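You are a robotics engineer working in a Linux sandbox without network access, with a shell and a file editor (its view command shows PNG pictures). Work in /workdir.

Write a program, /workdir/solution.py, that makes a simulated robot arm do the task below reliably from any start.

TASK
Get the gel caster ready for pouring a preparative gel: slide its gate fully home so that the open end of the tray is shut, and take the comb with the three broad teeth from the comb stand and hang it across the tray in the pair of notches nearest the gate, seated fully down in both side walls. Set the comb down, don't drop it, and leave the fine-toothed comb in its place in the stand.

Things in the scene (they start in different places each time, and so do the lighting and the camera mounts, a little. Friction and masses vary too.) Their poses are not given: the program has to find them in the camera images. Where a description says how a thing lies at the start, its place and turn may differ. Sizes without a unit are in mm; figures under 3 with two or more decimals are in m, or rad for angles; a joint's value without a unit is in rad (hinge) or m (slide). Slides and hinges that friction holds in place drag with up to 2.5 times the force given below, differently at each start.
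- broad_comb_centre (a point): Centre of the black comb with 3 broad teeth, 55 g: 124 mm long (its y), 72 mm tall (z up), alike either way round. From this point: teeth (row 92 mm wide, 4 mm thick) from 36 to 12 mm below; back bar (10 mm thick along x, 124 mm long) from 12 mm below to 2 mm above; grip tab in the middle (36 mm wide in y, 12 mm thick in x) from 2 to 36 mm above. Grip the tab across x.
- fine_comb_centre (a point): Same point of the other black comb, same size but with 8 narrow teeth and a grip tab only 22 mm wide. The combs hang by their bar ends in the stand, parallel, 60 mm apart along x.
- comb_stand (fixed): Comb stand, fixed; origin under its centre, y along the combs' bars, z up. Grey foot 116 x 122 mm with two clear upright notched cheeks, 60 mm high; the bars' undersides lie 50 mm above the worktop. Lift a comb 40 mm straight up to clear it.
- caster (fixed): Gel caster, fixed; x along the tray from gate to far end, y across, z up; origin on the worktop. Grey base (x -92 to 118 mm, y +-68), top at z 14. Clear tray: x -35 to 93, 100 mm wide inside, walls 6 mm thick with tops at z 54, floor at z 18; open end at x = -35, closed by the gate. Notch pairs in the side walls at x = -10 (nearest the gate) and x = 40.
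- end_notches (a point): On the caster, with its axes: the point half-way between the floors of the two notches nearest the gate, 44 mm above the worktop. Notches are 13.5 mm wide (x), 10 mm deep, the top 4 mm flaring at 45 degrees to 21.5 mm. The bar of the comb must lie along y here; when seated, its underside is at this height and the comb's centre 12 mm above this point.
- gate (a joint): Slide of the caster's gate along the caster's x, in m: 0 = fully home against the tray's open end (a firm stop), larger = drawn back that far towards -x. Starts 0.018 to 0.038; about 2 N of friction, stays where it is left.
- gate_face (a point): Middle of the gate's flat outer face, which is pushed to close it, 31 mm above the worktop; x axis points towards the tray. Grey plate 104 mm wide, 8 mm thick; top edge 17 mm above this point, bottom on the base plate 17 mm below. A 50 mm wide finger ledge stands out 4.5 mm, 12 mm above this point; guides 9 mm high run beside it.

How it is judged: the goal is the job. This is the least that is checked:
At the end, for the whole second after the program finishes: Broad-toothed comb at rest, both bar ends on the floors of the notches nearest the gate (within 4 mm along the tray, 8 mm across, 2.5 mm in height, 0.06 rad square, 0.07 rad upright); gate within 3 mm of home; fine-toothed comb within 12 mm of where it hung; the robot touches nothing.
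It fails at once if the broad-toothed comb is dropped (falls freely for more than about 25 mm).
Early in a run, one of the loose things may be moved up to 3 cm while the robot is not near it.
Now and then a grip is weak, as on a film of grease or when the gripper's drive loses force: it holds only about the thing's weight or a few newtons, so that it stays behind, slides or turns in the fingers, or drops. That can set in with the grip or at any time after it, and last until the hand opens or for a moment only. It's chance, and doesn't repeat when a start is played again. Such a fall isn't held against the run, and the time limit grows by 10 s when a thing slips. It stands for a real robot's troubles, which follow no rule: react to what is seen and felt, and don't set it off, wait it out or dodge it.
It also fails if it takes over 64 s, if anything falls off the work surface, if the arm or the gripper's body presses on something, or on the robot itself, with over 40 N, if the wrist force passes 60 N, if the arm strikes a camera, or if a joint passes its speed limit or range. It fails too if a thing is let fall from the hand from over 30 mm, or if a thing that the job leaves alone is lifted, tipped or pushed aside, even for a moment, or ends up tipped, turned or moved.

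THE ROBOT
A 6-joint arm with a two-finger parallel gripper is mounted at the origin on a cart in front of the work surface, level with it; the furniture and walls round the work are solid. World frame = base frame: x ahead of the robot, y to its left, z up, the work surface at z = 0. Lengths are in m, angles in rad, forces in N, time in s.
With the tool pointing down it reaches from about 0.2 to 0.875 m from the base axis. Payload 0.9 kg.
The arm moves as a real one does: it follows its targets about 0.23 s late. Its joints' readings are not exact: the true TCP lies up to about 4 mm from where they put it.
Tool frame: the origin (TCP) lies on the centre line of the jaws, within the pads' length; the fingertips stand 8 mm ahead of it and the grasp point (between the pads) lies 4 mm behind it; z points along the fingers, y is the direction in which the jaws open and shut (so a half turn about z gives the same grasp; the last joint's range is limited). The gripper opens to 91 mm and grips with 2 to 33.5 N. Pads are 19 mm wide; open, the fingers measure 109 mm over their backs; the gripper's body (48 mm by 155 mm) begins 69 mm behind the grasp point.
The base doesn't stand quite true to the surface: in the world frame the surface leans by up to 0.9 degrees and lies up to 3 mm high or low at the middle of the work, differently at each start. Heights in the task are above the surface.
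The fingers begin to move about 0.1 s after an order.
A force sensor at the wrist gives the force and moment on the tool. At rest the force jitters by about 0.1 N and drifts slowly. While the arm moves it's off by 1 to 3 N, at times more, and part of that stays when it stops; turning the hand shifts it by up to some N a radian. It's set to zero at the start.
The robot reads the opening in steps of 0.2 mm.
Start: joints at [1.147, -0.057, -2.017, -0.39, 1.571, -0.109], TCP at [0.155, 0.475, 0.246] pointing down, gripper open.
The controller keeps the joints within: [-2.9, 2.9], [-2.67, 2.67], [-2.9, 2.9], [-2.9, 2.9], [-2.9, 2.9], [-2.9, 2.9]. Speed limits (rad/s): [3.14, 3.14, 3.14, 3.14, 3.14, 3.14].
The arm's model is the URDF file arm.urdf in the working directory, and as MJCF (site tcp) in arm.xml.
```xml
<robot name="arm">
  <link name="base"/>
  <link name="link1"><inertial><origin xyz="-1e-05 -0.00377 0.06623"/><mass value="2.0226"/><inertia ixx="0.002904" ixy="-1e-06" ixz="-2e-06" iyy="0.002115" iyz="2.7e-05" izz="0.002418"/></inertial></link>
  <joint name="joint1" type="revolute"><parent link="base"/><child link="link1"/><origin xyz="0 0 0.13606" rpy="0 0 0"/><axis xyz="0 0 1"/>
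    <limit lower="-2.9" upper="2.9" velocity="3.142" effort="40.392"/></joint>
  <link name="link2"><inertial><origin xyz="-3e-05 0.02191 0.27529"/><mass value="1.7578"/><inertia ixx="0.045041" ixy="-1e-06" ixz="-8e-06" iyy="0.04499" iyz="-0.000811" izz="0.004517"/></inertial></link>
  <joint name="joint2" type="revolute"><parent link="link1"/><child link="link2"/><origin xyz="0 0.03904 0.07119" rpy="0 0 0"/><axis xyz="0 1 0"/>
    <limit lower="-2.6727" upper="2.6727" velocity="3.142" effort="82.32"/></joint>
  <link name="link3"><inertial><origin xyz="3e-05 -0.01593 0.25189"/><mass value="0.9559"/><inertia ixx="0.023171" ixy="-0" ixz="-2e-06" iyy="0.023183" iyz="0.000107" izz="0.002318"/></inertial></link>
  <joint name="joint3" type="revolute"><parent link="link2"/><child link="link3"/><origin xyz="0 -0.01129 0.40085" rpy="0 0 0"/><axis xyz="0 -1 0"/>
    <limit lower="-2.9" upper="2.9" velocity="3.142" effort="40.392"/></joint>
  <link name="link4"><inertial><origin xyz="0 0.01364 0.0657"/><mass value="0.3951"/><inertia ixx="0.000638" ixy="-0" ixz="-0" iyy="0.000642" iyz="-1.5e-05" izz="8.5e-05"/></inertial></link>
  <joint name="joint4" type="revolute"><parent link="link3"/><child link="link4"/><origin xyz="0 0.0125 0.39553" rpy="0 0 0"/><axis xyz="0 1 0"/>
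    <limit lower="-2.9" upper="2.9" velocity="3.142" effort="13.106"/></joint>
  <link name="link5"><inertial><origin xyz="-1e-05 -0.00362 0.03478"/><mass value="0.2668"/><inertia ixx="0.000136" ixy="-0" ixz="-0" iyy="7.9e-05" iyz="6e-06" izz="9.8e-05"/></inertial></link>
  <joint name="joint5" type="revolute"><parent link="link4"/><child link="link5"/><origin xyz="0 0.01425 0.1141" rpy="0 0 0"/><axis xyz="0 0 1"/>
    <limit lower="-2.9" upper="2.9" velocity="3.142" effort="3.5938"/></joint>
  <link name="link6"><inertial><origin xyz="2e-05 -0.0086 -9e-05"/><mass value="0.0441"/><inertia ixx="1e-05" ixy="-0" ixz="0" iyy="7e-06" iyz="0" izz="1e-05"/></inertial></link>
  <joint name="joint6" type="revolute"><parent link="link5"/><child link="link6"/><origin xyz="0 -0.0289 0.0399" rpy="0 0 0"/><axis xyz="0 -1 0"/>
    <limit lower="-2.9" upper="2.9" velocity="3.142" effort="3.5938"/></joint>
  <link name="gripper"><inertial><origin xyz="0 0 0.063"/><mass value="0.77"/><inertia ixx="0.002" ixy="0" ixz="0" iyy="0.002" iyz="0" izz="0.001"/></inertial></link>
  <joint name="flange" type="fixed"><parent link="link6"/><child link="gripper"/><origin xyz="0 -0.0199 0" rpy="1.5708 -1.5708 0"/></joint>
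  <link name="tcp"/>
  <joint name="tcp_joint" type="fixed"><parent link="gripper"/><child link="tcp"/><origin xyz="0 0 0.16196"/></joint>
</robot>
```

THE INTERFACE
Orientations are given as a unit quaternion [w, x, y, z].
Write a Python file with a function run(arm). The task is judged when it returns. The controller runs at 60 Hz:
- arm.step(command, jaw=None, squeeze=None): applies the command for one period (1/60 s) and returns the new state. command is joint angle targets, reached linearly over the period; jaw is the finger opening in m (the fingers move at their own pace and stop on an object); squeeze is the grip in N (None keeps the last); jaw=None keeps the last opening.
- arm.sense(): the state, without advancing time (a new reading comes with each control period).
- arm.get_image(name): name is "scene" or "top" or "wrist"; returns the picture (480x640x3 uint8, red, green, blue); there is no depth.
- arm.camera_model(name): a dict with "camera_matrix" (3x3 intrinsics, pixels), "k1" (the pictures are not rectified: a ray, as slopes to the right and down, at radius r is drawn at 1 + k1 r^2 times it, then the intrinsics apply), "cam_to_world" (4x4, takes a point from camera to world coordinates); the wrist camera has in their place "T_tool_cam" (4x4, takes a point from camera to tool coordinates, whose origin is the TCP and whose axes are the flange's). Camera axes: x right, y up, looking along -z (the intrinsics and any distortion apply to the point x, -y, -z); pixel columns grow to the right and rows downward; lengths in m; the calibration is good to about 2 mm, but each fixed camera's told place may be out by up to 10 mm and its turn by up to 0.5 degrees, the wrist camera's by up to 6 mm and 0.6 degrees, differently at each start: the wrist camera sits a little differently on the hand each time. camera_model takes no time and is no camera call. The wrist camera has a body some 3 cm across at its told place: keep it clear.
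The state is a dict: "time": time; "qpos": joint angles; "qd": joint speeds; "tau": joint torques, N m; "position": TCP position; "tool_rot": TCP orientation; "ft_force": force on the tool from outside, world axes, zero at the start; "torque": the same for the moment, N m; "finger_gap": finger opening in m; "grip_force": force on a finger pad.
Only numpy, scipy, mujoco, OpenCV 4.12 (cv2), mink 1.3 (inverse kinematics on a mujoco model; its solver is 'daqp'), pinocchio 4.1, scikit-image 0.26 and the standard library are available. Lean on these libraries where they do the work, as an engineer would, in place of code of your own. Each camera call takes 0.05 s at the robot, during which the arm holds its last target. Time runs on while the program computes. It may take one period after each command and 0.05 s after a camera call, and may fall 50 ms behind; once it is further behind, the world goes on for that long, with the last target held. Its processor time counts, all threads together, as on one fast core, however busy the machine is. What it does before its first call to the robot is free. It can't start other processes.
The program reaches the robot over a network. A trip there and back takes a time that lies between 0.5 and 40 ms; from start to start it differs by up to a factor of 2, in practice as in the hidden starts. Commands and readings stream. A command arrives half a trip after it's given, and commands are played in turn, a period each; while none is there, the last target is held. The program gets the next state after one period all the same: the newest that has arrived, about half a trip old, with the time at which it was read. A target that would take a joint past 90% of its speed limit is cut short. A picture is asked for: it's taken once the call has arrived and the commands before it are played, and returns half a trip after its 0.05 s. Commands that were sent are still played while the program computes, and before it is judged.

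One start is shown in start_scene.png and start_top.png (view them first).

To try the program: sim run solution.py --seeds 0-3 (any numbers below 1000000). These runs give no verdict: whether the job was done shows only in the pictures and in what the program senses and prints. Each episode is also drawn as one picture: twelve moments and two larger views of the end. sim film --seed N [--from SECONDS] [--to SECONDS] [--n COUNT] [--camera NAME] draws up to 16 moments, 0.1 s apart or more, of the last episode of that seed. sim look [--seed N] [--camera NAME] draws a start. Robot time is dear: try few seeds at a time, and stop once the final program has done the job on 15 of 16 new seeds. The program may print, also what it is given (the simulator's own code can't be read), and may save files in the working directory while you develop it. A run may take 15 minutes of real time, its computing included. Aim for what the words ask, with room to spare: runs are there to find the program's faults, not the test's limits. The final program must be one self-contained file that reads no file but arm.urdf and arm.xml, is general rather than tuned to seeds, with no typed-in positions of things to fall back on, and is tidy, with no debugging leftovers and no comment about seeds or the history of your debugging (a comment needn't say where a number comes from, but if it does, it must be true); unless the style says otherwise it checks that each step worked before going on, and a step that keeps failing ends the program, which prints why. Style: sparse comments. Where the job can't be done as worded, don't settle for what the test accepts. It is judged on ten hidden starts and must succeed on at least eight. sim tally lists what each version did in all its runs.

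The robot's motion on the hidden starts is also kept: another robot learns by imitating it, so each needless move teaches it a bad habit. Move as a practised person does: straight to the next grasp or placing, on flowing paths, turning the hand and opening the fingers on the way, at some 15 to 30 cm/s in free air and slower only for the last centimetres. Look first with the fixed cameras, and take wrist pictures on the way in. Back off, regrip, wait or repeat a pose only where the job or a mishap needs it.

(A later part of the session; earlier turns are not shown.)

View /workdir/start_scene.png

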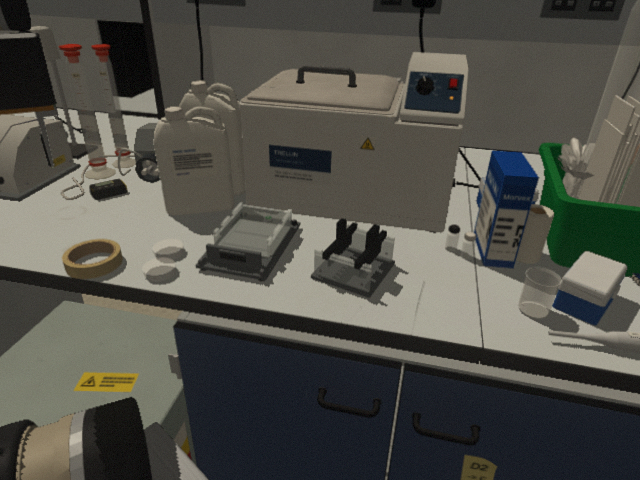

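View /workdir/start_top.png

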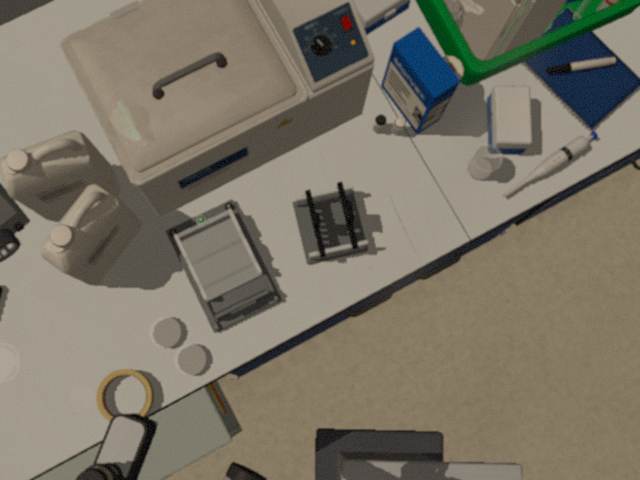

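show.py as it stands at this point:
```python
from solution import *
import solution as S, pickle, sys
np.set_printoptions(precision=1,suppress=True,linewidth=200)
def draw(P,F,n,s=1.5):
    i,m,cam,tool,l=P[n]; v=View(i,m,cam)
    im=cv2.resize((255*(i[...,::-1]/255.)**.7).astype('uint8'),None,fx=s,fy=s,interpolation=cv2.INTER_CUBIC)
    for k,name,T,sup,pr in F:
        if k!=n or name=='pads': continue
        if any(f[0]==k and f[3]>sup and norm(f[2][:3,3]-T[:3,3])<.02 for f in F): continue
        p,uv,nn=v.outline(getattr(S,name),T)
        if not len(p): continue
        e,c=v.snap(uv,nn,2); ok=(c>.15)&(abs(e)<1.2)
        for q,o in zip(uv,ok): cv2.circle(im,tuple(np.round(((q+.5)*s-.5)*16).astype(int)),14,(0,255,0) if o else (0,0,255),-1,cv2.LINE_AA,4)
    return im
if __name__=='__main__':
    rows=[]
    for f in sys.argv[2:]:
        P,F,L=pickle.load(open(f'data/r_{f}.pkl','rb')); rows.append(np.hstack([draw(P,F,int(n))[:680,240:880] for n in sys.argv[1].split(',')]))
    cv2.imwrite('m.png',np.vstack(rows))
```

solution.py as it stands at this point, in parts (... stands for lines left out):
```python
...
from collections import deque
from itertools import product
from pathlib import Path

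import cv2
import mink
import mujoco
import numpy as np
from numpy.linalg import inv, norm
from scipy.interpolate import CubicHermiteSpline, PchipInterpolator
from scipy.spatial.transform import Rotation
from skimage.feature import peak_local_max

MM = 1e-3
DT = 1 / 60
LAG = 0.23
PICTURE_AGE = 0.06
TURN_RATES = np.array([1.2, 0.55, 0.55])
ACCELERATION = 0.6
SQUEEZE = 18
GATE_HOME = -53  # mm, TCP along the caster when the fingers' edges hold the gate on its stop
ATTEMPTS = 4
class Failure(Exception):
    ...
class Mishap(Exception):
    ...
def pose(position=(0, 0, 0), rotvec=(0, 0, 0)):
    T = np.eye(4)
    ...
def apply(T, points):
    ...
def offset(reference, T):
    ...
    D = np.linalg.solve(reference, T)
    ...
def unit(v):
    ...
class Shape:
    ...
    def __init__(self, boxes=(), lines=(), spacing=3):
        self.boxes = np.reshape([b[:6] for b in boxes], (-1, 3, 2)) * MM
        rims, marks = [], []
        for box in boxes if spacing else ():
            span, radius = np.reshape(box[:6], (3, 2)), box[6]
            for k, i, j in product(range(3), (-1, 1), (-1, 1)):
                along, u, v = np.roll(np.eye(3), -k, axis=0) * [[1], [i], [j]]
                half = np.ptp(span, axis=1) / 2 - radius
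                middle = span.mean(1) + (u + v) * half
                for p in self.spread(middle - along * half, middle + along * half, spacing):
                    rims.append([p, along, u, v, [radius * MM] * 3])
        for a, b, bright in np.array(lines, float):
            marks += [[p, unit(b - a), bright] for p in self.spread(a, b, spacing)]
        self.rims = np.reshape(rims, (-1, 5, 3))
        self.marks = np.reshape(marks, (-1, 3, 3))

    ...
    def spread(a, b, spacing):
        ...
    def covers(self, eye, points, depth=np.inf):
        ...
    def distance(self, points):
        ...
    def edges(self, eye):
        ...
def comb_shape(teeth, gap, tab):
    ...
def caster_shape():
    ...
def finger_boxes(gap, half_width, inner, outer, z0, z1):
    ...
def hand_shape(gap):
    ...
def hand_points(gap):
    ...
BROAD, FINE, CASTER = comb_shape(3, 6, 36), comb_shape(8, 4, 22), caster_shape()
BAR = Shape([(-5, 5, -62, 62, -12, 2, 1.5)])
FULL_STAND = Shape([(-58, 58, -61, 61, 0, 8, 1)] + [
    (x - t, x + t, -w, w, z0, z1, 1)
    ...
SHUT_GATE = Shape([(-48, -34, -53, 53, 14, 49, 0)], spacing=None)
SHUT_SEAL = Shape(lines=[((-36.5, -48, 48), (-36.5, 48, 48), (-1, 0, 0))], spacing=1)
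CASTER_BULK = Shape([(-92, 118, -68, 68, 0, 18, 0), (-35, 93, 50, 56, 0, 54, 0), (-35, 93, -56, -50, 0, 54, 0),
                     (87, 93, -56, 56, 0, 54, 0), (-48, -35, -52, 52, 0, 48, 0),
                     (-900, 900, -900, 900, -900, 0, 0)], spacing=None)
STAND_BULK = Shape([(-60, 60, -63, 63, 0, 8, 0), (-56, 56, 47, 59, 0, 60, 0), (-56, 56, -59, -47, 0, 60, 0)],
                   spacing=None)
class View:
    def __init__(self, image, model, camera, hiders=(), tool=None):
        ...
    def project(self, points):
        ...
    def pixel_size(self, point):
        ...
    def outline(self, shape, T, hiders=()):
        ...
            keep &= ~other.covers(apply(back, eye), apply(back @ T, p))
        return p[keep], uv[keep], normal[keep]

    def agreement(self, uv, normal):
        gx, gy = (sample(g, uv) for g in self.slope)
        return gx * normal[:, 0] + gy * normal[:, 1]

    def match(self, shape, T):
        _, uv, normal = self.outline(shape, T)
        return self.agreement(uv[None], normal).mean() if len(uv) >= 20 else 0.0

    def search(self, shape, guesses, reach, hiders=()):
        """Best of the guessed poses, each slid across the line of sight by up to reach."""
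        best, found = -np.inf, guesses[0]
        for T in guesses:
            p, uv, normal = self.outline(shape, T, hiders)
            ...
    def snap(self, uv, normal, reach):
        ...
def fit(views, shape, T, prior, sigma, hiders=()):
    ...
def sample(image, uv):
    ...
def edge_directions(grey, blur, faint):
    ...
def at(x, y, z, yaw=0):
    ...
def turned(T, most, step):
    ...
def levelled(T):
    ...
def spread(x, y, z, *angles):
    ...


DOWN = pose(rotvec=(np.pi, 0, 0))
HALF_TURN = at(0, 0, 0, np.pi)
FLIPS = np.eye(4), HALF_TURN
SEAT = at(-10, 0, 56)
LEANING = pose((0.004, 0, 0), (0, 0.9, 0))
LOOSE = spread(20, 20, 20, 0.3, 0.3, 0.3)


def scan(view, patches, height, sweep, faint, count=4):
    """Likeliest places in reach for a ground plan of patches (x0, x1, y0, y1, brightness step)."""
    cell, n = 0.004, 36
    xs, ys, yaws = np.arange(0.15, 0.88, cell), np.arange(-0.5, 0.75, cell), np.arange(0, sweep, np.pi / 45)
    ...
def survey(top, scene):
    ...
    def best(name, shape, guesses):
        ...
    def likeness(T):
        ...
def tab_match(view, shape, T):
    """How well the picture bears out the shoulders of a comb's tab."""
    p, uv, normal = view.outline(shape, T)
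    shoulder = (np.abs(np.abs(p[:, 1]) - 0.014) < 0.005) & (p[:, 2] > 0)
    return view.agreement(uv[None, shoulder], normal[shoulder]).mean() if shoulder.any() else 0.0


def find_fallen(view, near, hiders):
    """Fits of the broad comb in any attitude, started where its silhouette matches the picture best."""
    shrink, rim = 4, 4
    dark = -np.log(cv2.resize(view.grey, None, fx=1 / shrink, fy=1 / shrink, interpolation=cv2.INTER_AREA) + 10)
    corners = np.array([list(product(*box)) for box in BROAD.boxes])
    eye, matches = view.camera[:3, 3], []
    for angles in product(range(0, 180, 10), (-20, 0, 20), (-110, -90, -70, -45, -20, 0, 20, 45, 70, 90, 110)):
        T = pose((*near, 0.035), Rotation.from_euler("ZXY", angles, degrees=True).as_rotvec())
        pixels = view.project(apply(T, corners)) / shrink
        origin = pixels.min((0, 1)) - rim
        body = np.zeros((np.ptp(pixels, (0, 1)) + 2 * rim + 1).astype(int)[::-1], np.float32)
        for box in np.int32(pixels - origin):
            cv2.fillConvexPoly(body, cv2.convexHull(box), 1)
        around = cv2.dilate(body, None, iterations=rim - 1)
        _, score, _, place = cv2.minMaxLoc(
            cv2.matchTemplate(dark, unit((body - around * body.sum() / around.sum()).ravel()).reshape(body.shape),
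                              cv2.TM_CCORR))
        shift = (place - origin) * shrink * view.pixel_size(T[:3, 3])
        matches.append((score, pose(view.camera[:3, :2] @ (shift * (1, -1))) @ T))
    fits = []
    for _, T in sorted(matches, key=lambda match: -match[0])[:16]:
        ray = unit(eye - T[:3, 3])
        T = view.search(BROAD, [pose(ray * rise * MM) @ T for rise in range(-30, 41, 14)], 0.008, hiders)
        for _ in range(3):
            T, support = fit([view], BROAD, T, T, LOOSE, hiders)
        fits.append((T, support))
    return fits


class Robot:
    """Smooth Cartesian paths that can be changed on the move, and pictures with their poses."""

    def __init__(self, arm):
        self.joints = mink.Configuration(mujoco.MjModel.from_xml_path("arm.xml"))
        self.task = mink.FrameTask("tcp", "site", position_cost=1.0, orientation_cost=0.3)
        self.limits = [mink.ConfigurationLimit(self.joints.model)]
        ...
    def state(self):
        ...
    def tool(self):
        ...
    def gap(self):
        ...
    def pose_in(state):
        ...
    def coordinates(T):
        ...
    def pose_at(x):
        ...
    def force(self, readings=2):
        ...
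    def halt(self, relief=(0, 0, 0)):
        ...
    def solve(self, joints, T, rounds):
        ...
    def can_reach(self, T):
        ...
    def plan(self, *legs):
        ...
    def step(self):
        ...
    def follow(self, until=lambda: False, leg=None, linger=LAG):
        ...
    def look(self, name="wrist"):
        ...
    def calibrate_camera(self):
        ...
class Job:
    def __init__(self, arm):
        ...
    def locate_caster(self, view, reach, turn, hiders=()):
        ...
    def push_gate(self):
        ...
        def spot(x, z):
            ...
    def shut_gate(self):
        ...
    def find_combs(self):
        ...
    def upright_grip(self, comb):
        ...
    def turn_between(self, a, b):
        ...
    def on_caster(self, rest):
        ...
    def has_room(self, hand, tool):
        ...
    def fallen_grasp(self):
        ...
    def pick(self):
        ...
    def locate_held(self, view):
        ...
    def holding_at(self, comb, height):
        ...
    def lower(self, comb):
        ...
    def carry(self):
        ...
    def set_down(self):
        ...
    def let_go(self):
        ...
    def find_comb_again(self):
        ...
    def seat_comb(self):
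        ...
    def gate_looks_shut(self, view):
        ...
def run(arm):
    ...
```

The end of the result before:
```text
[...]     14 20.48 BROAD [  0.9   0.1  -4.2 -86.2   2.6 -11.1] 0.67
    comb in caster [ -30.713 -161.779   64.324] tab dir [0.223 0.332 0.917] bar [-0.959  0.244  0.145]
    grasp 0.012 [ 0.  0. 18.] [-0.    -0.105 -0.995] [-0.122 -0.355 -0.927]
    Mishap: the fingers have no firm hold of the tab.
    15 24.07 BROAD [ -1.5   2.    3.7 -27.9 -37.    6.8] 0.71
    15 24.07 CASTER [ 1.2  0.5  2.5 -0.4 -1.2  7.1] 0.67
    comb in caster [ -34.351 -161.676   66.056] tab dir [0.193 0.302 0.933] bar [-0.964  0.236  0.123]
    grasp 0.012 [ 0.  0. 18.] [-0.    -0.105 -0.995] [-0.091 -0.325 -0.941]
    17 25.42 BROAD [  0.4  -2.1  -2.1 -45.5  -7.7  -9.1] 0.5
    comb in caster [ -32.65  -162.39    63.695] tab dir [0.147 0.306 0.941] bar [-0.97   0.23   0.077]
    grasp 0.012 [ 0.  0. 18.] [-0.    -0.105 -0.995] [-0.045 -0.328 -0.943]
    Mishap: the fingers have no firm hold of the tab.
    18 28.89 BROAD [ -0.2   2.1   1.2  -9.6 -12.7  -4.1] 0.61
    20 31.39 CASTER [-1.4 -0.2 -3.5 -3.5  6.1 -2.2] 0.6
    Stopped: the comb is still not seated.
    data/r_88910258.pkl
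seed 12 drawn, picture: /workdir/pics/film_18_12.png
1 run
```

```bash
cd /workdir; python - <<'E'
from show import *
rows=[]
for f,ns in ((88832110,(7,9,11)),(88874778,(7,8,10)),(88910258,(7,9,12))):
    P,F,L=pickle.load(open(f'data/r_{f}.pkl','rb'))
    r=[]
    for n in ns:
        G=sorted([x for x in F if x[0]==n and x[1]=='BROAD'],key=lambda x:-x[3])[:2]; print(f,n,[round(float(g[3]),2) for g in G])
        r.append(draw(P,G,n,1))
    rows.append(np.hstack(r))
cv2.imwrite('m.png',np.vstack(rows))
E
```

View /workdir/m.png

```text
88832110 7 [0.85, 0.8]
88832110 9 [0.55]
88832110 11 [0.65, 0.62]
88874778 7 [0.57, 0.55]
88874778 8 [0.44, 0.43]
88874778 10 [0.87, 0.77]
88910258 7 [0.85, 0.85]
88910258 9 [0.49]
88910258 12 [0.9, 0.9]
```

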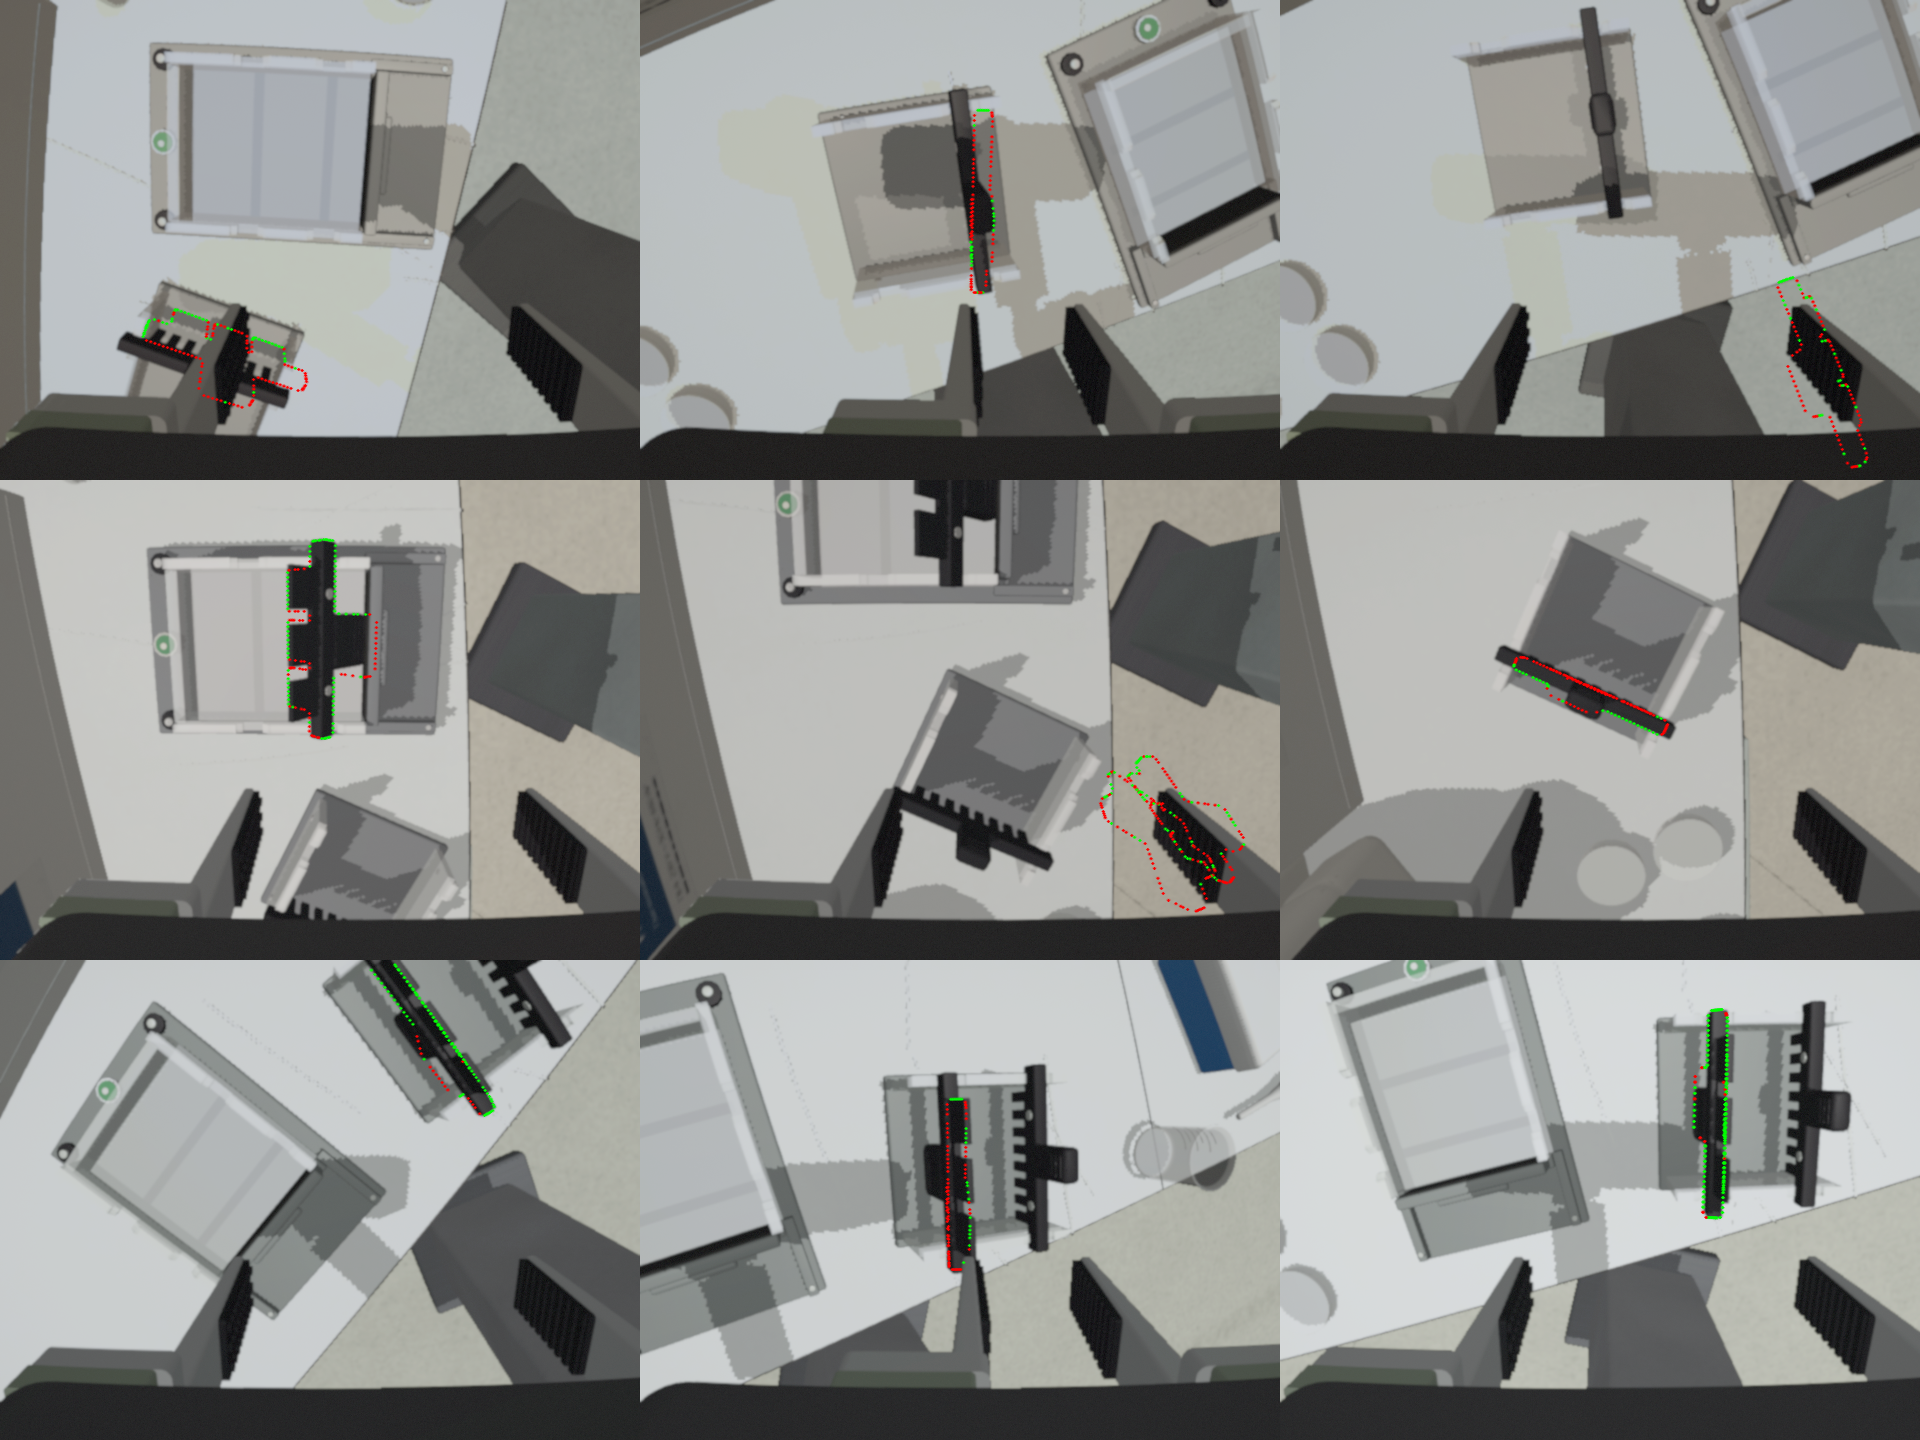

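```bash
cd /workdir; python - <<'E'
s=open('solution.py').read()
a=s.index("def find_fallen("); b=s.index("class Robot:")
s=s[:a]+'''def silhouette_guesses(view, near, hiders, count=12):
    """Poses of the broad comb, in any attitude, whose silhouette covers a dark patch of the picture."""
    shrink, rim = 4, 4

    def corners(shape, T):
        return view.project(apply(T, [list(product(*box)) for box in shape.boxes])) / shrink

    def paint(canvas, boxes, value):
        for box in np.int32(boxes):
            cv2.fillConvexPoly(canvas, cv2.convexHull(box), value)
        return canvas

    dark = -np.log(cv2.resize(view.grey, None, fx=1 / shrink, fy=1 / shrink, interpolation=cv2.INTER_AREA) + 10)
    hidden = paint(np.zeros_like(dark), np.vstack([corners(*hider) for hider in [*view.hiders, *hiders]]), 1)
    dark[cv2.dilate(hidden, None) > 0] = np.median(dark)
    matches = []
    for angles in product(range(0, 180, 8), (-25, 0, 25), (-90, -65, -40, -20, 0, 20, 40, 65, 90)):
        T = pose((*near, 0.045), Rotation.from_euler("ZXY", angles, degrees=True).as_rotvec())
        pixels = corners(BROAD, T)
        origin = pixels.min((0, 1)) - rim
        size = (np.ptp(pixels, (0, 1)) + 2 * rim + 1).astype(int)
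        body = paint(np.zeros(size[::-1], np.float32), pixels - origin, 1)
        around = cv2.dilate(body, None, iterations=rim - 1)
        kernel = body - around * body.sum() / around.sum()
        _, score, _, place = cv2.minMaxLoc(cv2.matchTemplate(dark, kernel / norm(kernel), cv2.TM_CCORR))
        shift = (place - origin) * shrink * view.pixel_size(T[:3, 3])
        matches.append((score, pose(view.camera[:3, :2] @ (shift * (1, -1))) @ T))
    return [T for _, T in sorted(matches, key=lambda match: -match[0])[:count]]


def settle(views, guesses, hiders):
    """Best pose of the broad comb from rough guesses, and how well the pictures bear it out (up to 1)."""
    last = views[-1]

    def rating(T):
        outlines = [(view, *view.outline(BROAD, T, hiders)[1:]) for view in views]
        votes = np.hstack([[0], *(view.agreement(uv[None], normal)[0] for view, uv, normal in outlines if len(uv))])
        whole = len(BROAD.edges(apply(inv(T), last.camera[:3, 3])))
        return votes.sum() / max(len(votes), whole)

    def refine(T):
        ray = unit(last.camera[:3, 3] - T[:3, 3])
        T = max((last.search(BROAD, [pose(ray * rise * MM) @ T], 0.008, hiders) for rise in range(-36, 37, 12)),
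                key=rating)
        for some in (views[-1:], views):
            T, _ = fit(some, BROAD, T, T, LOOSE, hiders)
        return T

    best = max(map(refine, guesses), key=rating)
    # A flat thing looks much the same when tipped either way, so other attitudes get their chance.
    for _ in range(2):
        tipped = [levelled(best) @ pose(rotvec=(pitch, 0, 0)) @ pose(rotvec=(0, roll, 0))
                  for pitch, roll in product(np.linspace(-0.5, 0.5, 5), np.linspace(-2, 2, 21))]
        tipped = sorted((last.search(BROAD, [T], 0.006, hiders) for T in tipped), key=rating)
        best = max([best, *map(refine, tipped[-5:])], key=rating)
    return best, rating(best)


'''+s[b:]
open('solution.py','w').write(s)
E
cat > t7.py <<'E'
from show import *
import time
np.set_printoptions(precision=2); cv2.setNumThreads(1)
ims=[]
for f,ns in ((88720179,(6,7)),(88749881,(7,8)),(88749881,(8,10)),(88874778,(6,7)),(88874778,(7,8)),(88874778,(9,10)),(88910258,(6,7)),(88910258,(7,9)),(88910258,(10,11)),(88832110,(6,7)),(88832110,(10,11)),(88832110,(11,12))):
    P,F,L=pickle.load(open(f'data/r_{f}.pkl','rb'))
    V=[View(*P[n][:3],[(hand_shape(L[P[n][4]-1][1]['finger_gap']),P[n][3])],P[n][3]) for n in ns]
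    v4=View(*P[4][:3]); fine=max([x for x in F if x[0]==4 and x[1]=='FINE'],key=lambda x:tab_match(v4,FINE,x[2]))[2]; H=[(FINE,fine)]
    c=[x for x in F if x[1]=='CASTER' and x[0]==3][0][2]
    t=time.process_time(); T,r=settle(V,silhouette_guesses(V[-1],(V[-1].tool@at(45,-20,0))[:2,3],H),H); D=inv(c)@T
    print(f,ns,round(r,2),D[:3,3]*1000,D[:3,2],D[:3,1],round(time.process_time()-t,1))
    ims.append(draw(P,[(ns[-1],'BROAD',T,1,T)],ns[-1],1))
cv2.imwrite('m.png',cv2.resize(np.vstack([np.hstack(ims[k:k+4]) for k in (0,4,8)]),None,fx=.7,fy=.7,interpolation=cv2.INTER_AREA))
E
OMP_NUM_THREADS=1 python t7.py
```

View /workdir/m.png

```text
88720179 (6, 7) 0.85 [-16.25 101.37  12.62] [ 0.25 -0.93  0.26] [-0.95 -0.29 -0.11] 1.3
88749881 (7, 8) 0.8 [-5.01  3.7  52.43] [0.84 0.   0.55] [-0.  1. -0.] 1.4
88749881 (8, 10) 0.68 [-5.56  3.99 54.85] [ 0.83 -0.    0.55] [-0.  1.  0.] 1.3
88874778 (6, 7) 0.58 [-9.14 -4.58 58.13] [-0.57 -0.18  0.8 ] [0.01 0.97 0.23] 1.2
88874778 (7, 8) 0.21 [-184.6    97.7    -5.47] [-0.41 -0.91  0.09] [-0.91  0.41 -0.04] 1.2
88874778 (9, 10) 0.37 [-157.95  158.62   94.43] [-0.42 -0.9   0.13] [-0.82  0.31 -0.48] 1.2
88910258 (6, 7) 0.79 [ -29.74 -157.94   66.91] [0.14 0.36 0.92] [-0.97  0.22  0.07] 1.2
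88910258 (7, 9) 0.66 [ -36.57 -159.61   54.71] [-0.02  0.19  0.98] [-0.98  0.19 -0.05] 1.2
88910258 (10, 11) 0.78 [ -33.2  -161.06   61.47] [0.06 0.14 0.99] [-0.98  0.22  0.03] 1.2
88832110 (6, 7) 0.23 [-139.06   51.59    7.59] [-0.4   0.82 -0.41] [-0.66 -0.57 -0.5 ] 1.3
88832110 (10, 11) 0.65 [-84.02 170.8   35.01] [ 0.18 -0.56  0.81] [0.32 0.81 0.49] 1.2
88832110 (11, 12) 0.84 [-57.61 -44.9  -38.89] [ 0.23 -0.59  0.77] [0.17 0.81 0.56] 1.2
```

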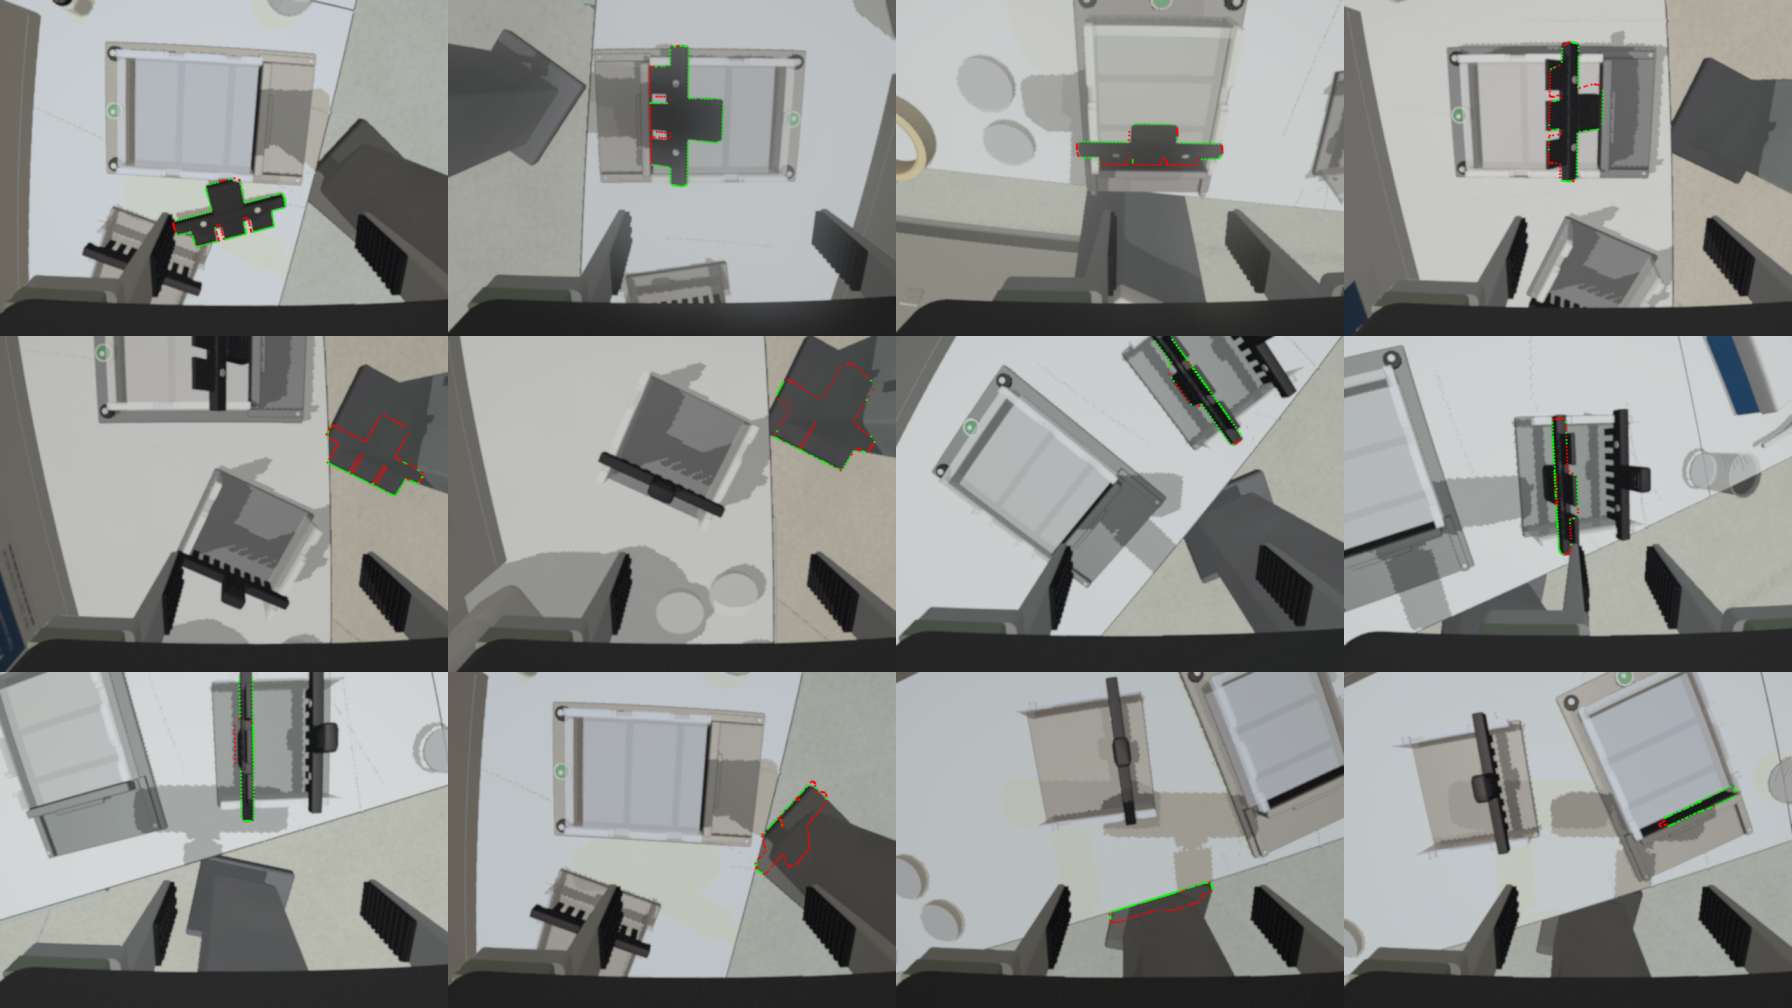

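```bash
cd /workdir; python - <<'E'
s=open('solution.py').read()
a=s.index("def silhouette_guesses("); b=s.index("class Robot:")
s=s[:a]+'''class Silhouettes:
    """A shrunken picture in which to compare the broad comb's silhouette with the dark patches."""

    def __init__(self, view, near, hiders):
        self.view, self.shrink = view, max(1, round(0.002 / view.pixel_size(near)))
        small = cv2.resize(view.grey, None, fx=1 / self.shrink, fy=1 / self.shrink, interpolation=cv2.INTER_AREA)
        self.dark = -np.log(small + 10)
        boxes = np.vstack([self.corners(*hider) for hider in [*view.hiders, *hiders]])
        self.hidden = cv2.dilate(self.paint(small.shape, boxes), None) > 0
        self.dark[self.hidden] = np.median(self.dark)

    def corners(self, shape, T):
        return (self.view.project(apply(T, shape.corners)) + 0.5) / self.shrink

    @staticmethod
    def paint(size, boxes):
        canvas = np.zeros(size, np.uint8)
        for box in np.int32(boxes):
            cv2.fillConvexPoly(canvas, cv2.convexHull(box), 1)
        return canvas

    def covered(self, T):
        return self.paint(self.dark.shape, self.corners(BROAD, T)).view(bool)

    def slide(self, T):
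        """Score and pose of the best match of this attitude anywhere in the picture."""
        pixels, view = self.corners(BROAD, T), self.view
        origin = pixels.min((0, 1)) - 5
        body = np.float32(self.paint(np.int32(np.ptp(pixels, (0, 1)) + 11)[::-1], pixels - origin))
        around = cv2.dilate(body, None, iterations=4)
        kernel = body - around * body.sum() / around.sum()
        _, score, _, place = cv2.minMaxLoc(cv2.matchTemplate(self.dark, kernel / norm(kernel), cv2.TM_CCORR))
        shift = (place - origin) * self.shrink * view.pixel_size(T[:3, 3])
        return score, pose(view.camera[:3, :2] @ (shift * (1, -1))) @ T


def find_fallen(views, near, hiders):
    """Pose of the broad comb in any attitude, and how well the pictures bear it out (up to 1)."""

    def posed(x):
        return pose(x[:3], (0, 0, x[3])) @ pose(rotvec=(x[4], 0, 0)) @ pose(rotvec=(0, x[5], 0))

    def cost(x):
        T = posed(x)
        sunk = max(0, -0.006 - apply(T, BROAD.corners)[..., 2].min())
        return 1e5 * sunk - sum(vote[picture.covered(T)].sum() for picture, vote in zip(pictures, votes))

    def rating(T):
        return np.mean([view.match(BROAD, T, hiders[:1]) for view in views])

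    near, eye = np.array([*near, 0.045]), views[0].camera[:3, 3]
    pictures = [Silhouettes(view, near, hiders) for view in views]
    attitudes = product(np.arange(0, np.pi, 0.15), (-0.4, 0, 0.4), np.linspace(-1.6, 1.6, 7))
    matches = sorted(((*pictures[0].slide(posed([*near, *a])), a) for a in attitudes), key=lambda m: -m[0])
    _, first, (yaw, _, _) = matches[0]
    black = np.median(pictures[0].dark[pictures[0].covered(first)])
    votes = [np.clip((picture.dark - black + 0.45) / 0.2, -1, 1) * ~picture.hidden for picture in pictures]
    rng, found = np.random.default_rng(0), []
    for roll in (-1.4, 0, 1.4):
        heights = rng.uniform(0.005, 0.075, (40, 1))
        places = eye + (first[:3, 3] - eye) * (heights - eye[2]) / (first[2, 3] - eye[2])
        start = np.c_[places + rng.normal(0, 0.005, (40, 3)), rng.normal((yaw, 0, roll), (0.1, 0.25, 0.4), (40, 3))]
        bounds = np.c_[start.min(0) - 0.01, start.max(0) + 0.01]
        T = posed(differential_evolution(cost, bounds, init=start, maxiter=30, polish=False, seed=rng).x)
        found.append(fit(views, BROAD, T, T, LOOSE, hiders[:1])[0])
    best = max(found, key=rating)
    return best, rating(best)


'''+s[b:]
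s=s.replace("from scipy.spatial","from scipy.optimize import differential_evolution\nfrom scipy.spatial")
s=s.replace("        rims, marks = [], []\n","        self.corners = np.array([list(product(*box)) for box in self.boxes])\n        rims, marks = [], []\n")
s=s.replace('''    def match(self, shape, T):
        _, uv, normal = self.outline(shape, T)
        return self.agreement(uv[None], normal).mean() if len(uv) >= 20 else 0.0
''','''    def match(self, shape, T, hiders=()):
        _, uv, normal = self.outline(shape, T, hiders)
        _, once = np.unique(uv // 5, axis=0, return_index=True)
        return self.agreement(uv[None, once], normal[once]).mean() if len(uv) >= 20 else 0.0
''')
s=s.replace("LOOSE = spread(20, 20, 20, 0.3, 0.3, 0.3)","LOOSE = spread(8, 8, 8, 0.15, 0.15, 0.15)")
open('solution.py','w').write(s)
t=open('t7.py').read()
t=t.replace("H=[(FINE,fine)]\n","H=[(FINE,fine)]\n").replace("T,r=settle(V,silhouette_guesses(V[-1],(V[-1].tool@at(45,-20,0))[:2,3],H),H)","T,r=find_fallen(V[::-1],(V[-1].tool@at(45,-20,0))[:2,3],H+[(SHUT_GATE,c)])").replace("round(r,2),","round(r,2),np.array([v.match(BROAD,T,H) for v in V]),np.array([V[-1].match(comb_shape(3,g,36),T,H) for g in (6,8,10,12)]),")
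open('t7.py','w').write(t)
E
OMP_NUM_THREADS=1 python t7.py
```

View /workdir/m.png

```text
88720179 (6, 7) 0.86 [0.83 0.88] [0.88 0.89 0.9  0.89] [-16.18 101.13  13.43] [ 0.25 -0.93  0.27] [-0.95 -0.29 -0.11] 0.8
88749881 (7, 8) 0.81 [0.81 0.81] [0.81 0.83 0.84 0.81] [-5.09  3.95 53.33] [ 0.84 -0.01  0.54] [-0.    1.    0.01] 0.7
88749881 (8, 10) 0.13 [0.14 0.11] [0.11 0.09 0.09 0.07] [-78.67  26.21  82.87] [-0.8   0.04  0.6 ] [0.15 0.98 0.14] 0.5
88874778 (6, 7) 0.61 [0.57 0.64] [0.64 0.68 0.69 0.69] [-9.59 -3.46 49.99] [-0.58 -0.18  0.79] [0.01 0.97 0.23] 0.7
88874778 (7, 8) 0.13 [0.11 0.16] [0.16 0.15 0.15 0.15] [-167.49   46.28   32.83] [ 0.82 -0.56 -0.12] [0.57 0.79 0.21] 0.8
88874778 (9, 10) 0.08 [0.   0.15] [0.15 0.15 0.13 0.14] [-166.65  147.07   88.92] [-0.65 -0.75  0.11] [-0.72  0.56 -0.41] 0.6
88910258 (6, 7) 0.44 [0.4  0.49] [0.49 0.46 0.49 0.46] [ -31.13 -160.11   84.29] [-0.25 -0.42  0.87] [-0.97  0.17 -0.2 ] 0.7
88910258 (7, 9) 0.55 [0.58 0.52] [0.52 0.52 0.52 0.52] [ -39.24 -164.52   38.25] [0.31 0.27 0.91] [-0.93  0.26  0.24] 0.8
88910258 (10, 11) 0.8 [0.76 0.85] [0.85 0.85 0.85 0.85] [ -33.16 -161.07   61.43] [0.06 0.14 0.99] [-0.98  0.22  0.03] 0.8
88832110 (6, 7) 0.06 [-0.02  0.14] [0.14 0.13 0.14 0.15] [-133.88   36.68   88.56] [-0.8   0.2   0.57] [0.53 0.67 0.52] 0.7
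88832110 (10, 11) 0.02 [0.   0.03] [0.03 0.03 0.04 0.05] [-46.48 167.57  97.32] [-0.62  0.19  0.76] [0.3  0.95 0.01] 0.6
88832110 (11, 12) 0.05 [0.04 0.05] [0.05 0.04 0.02 0.01] [-51.97  95.4   88.28] [-0.51  0.58  0.63] [ 0.3   0.81 -0.51] 0.7
```

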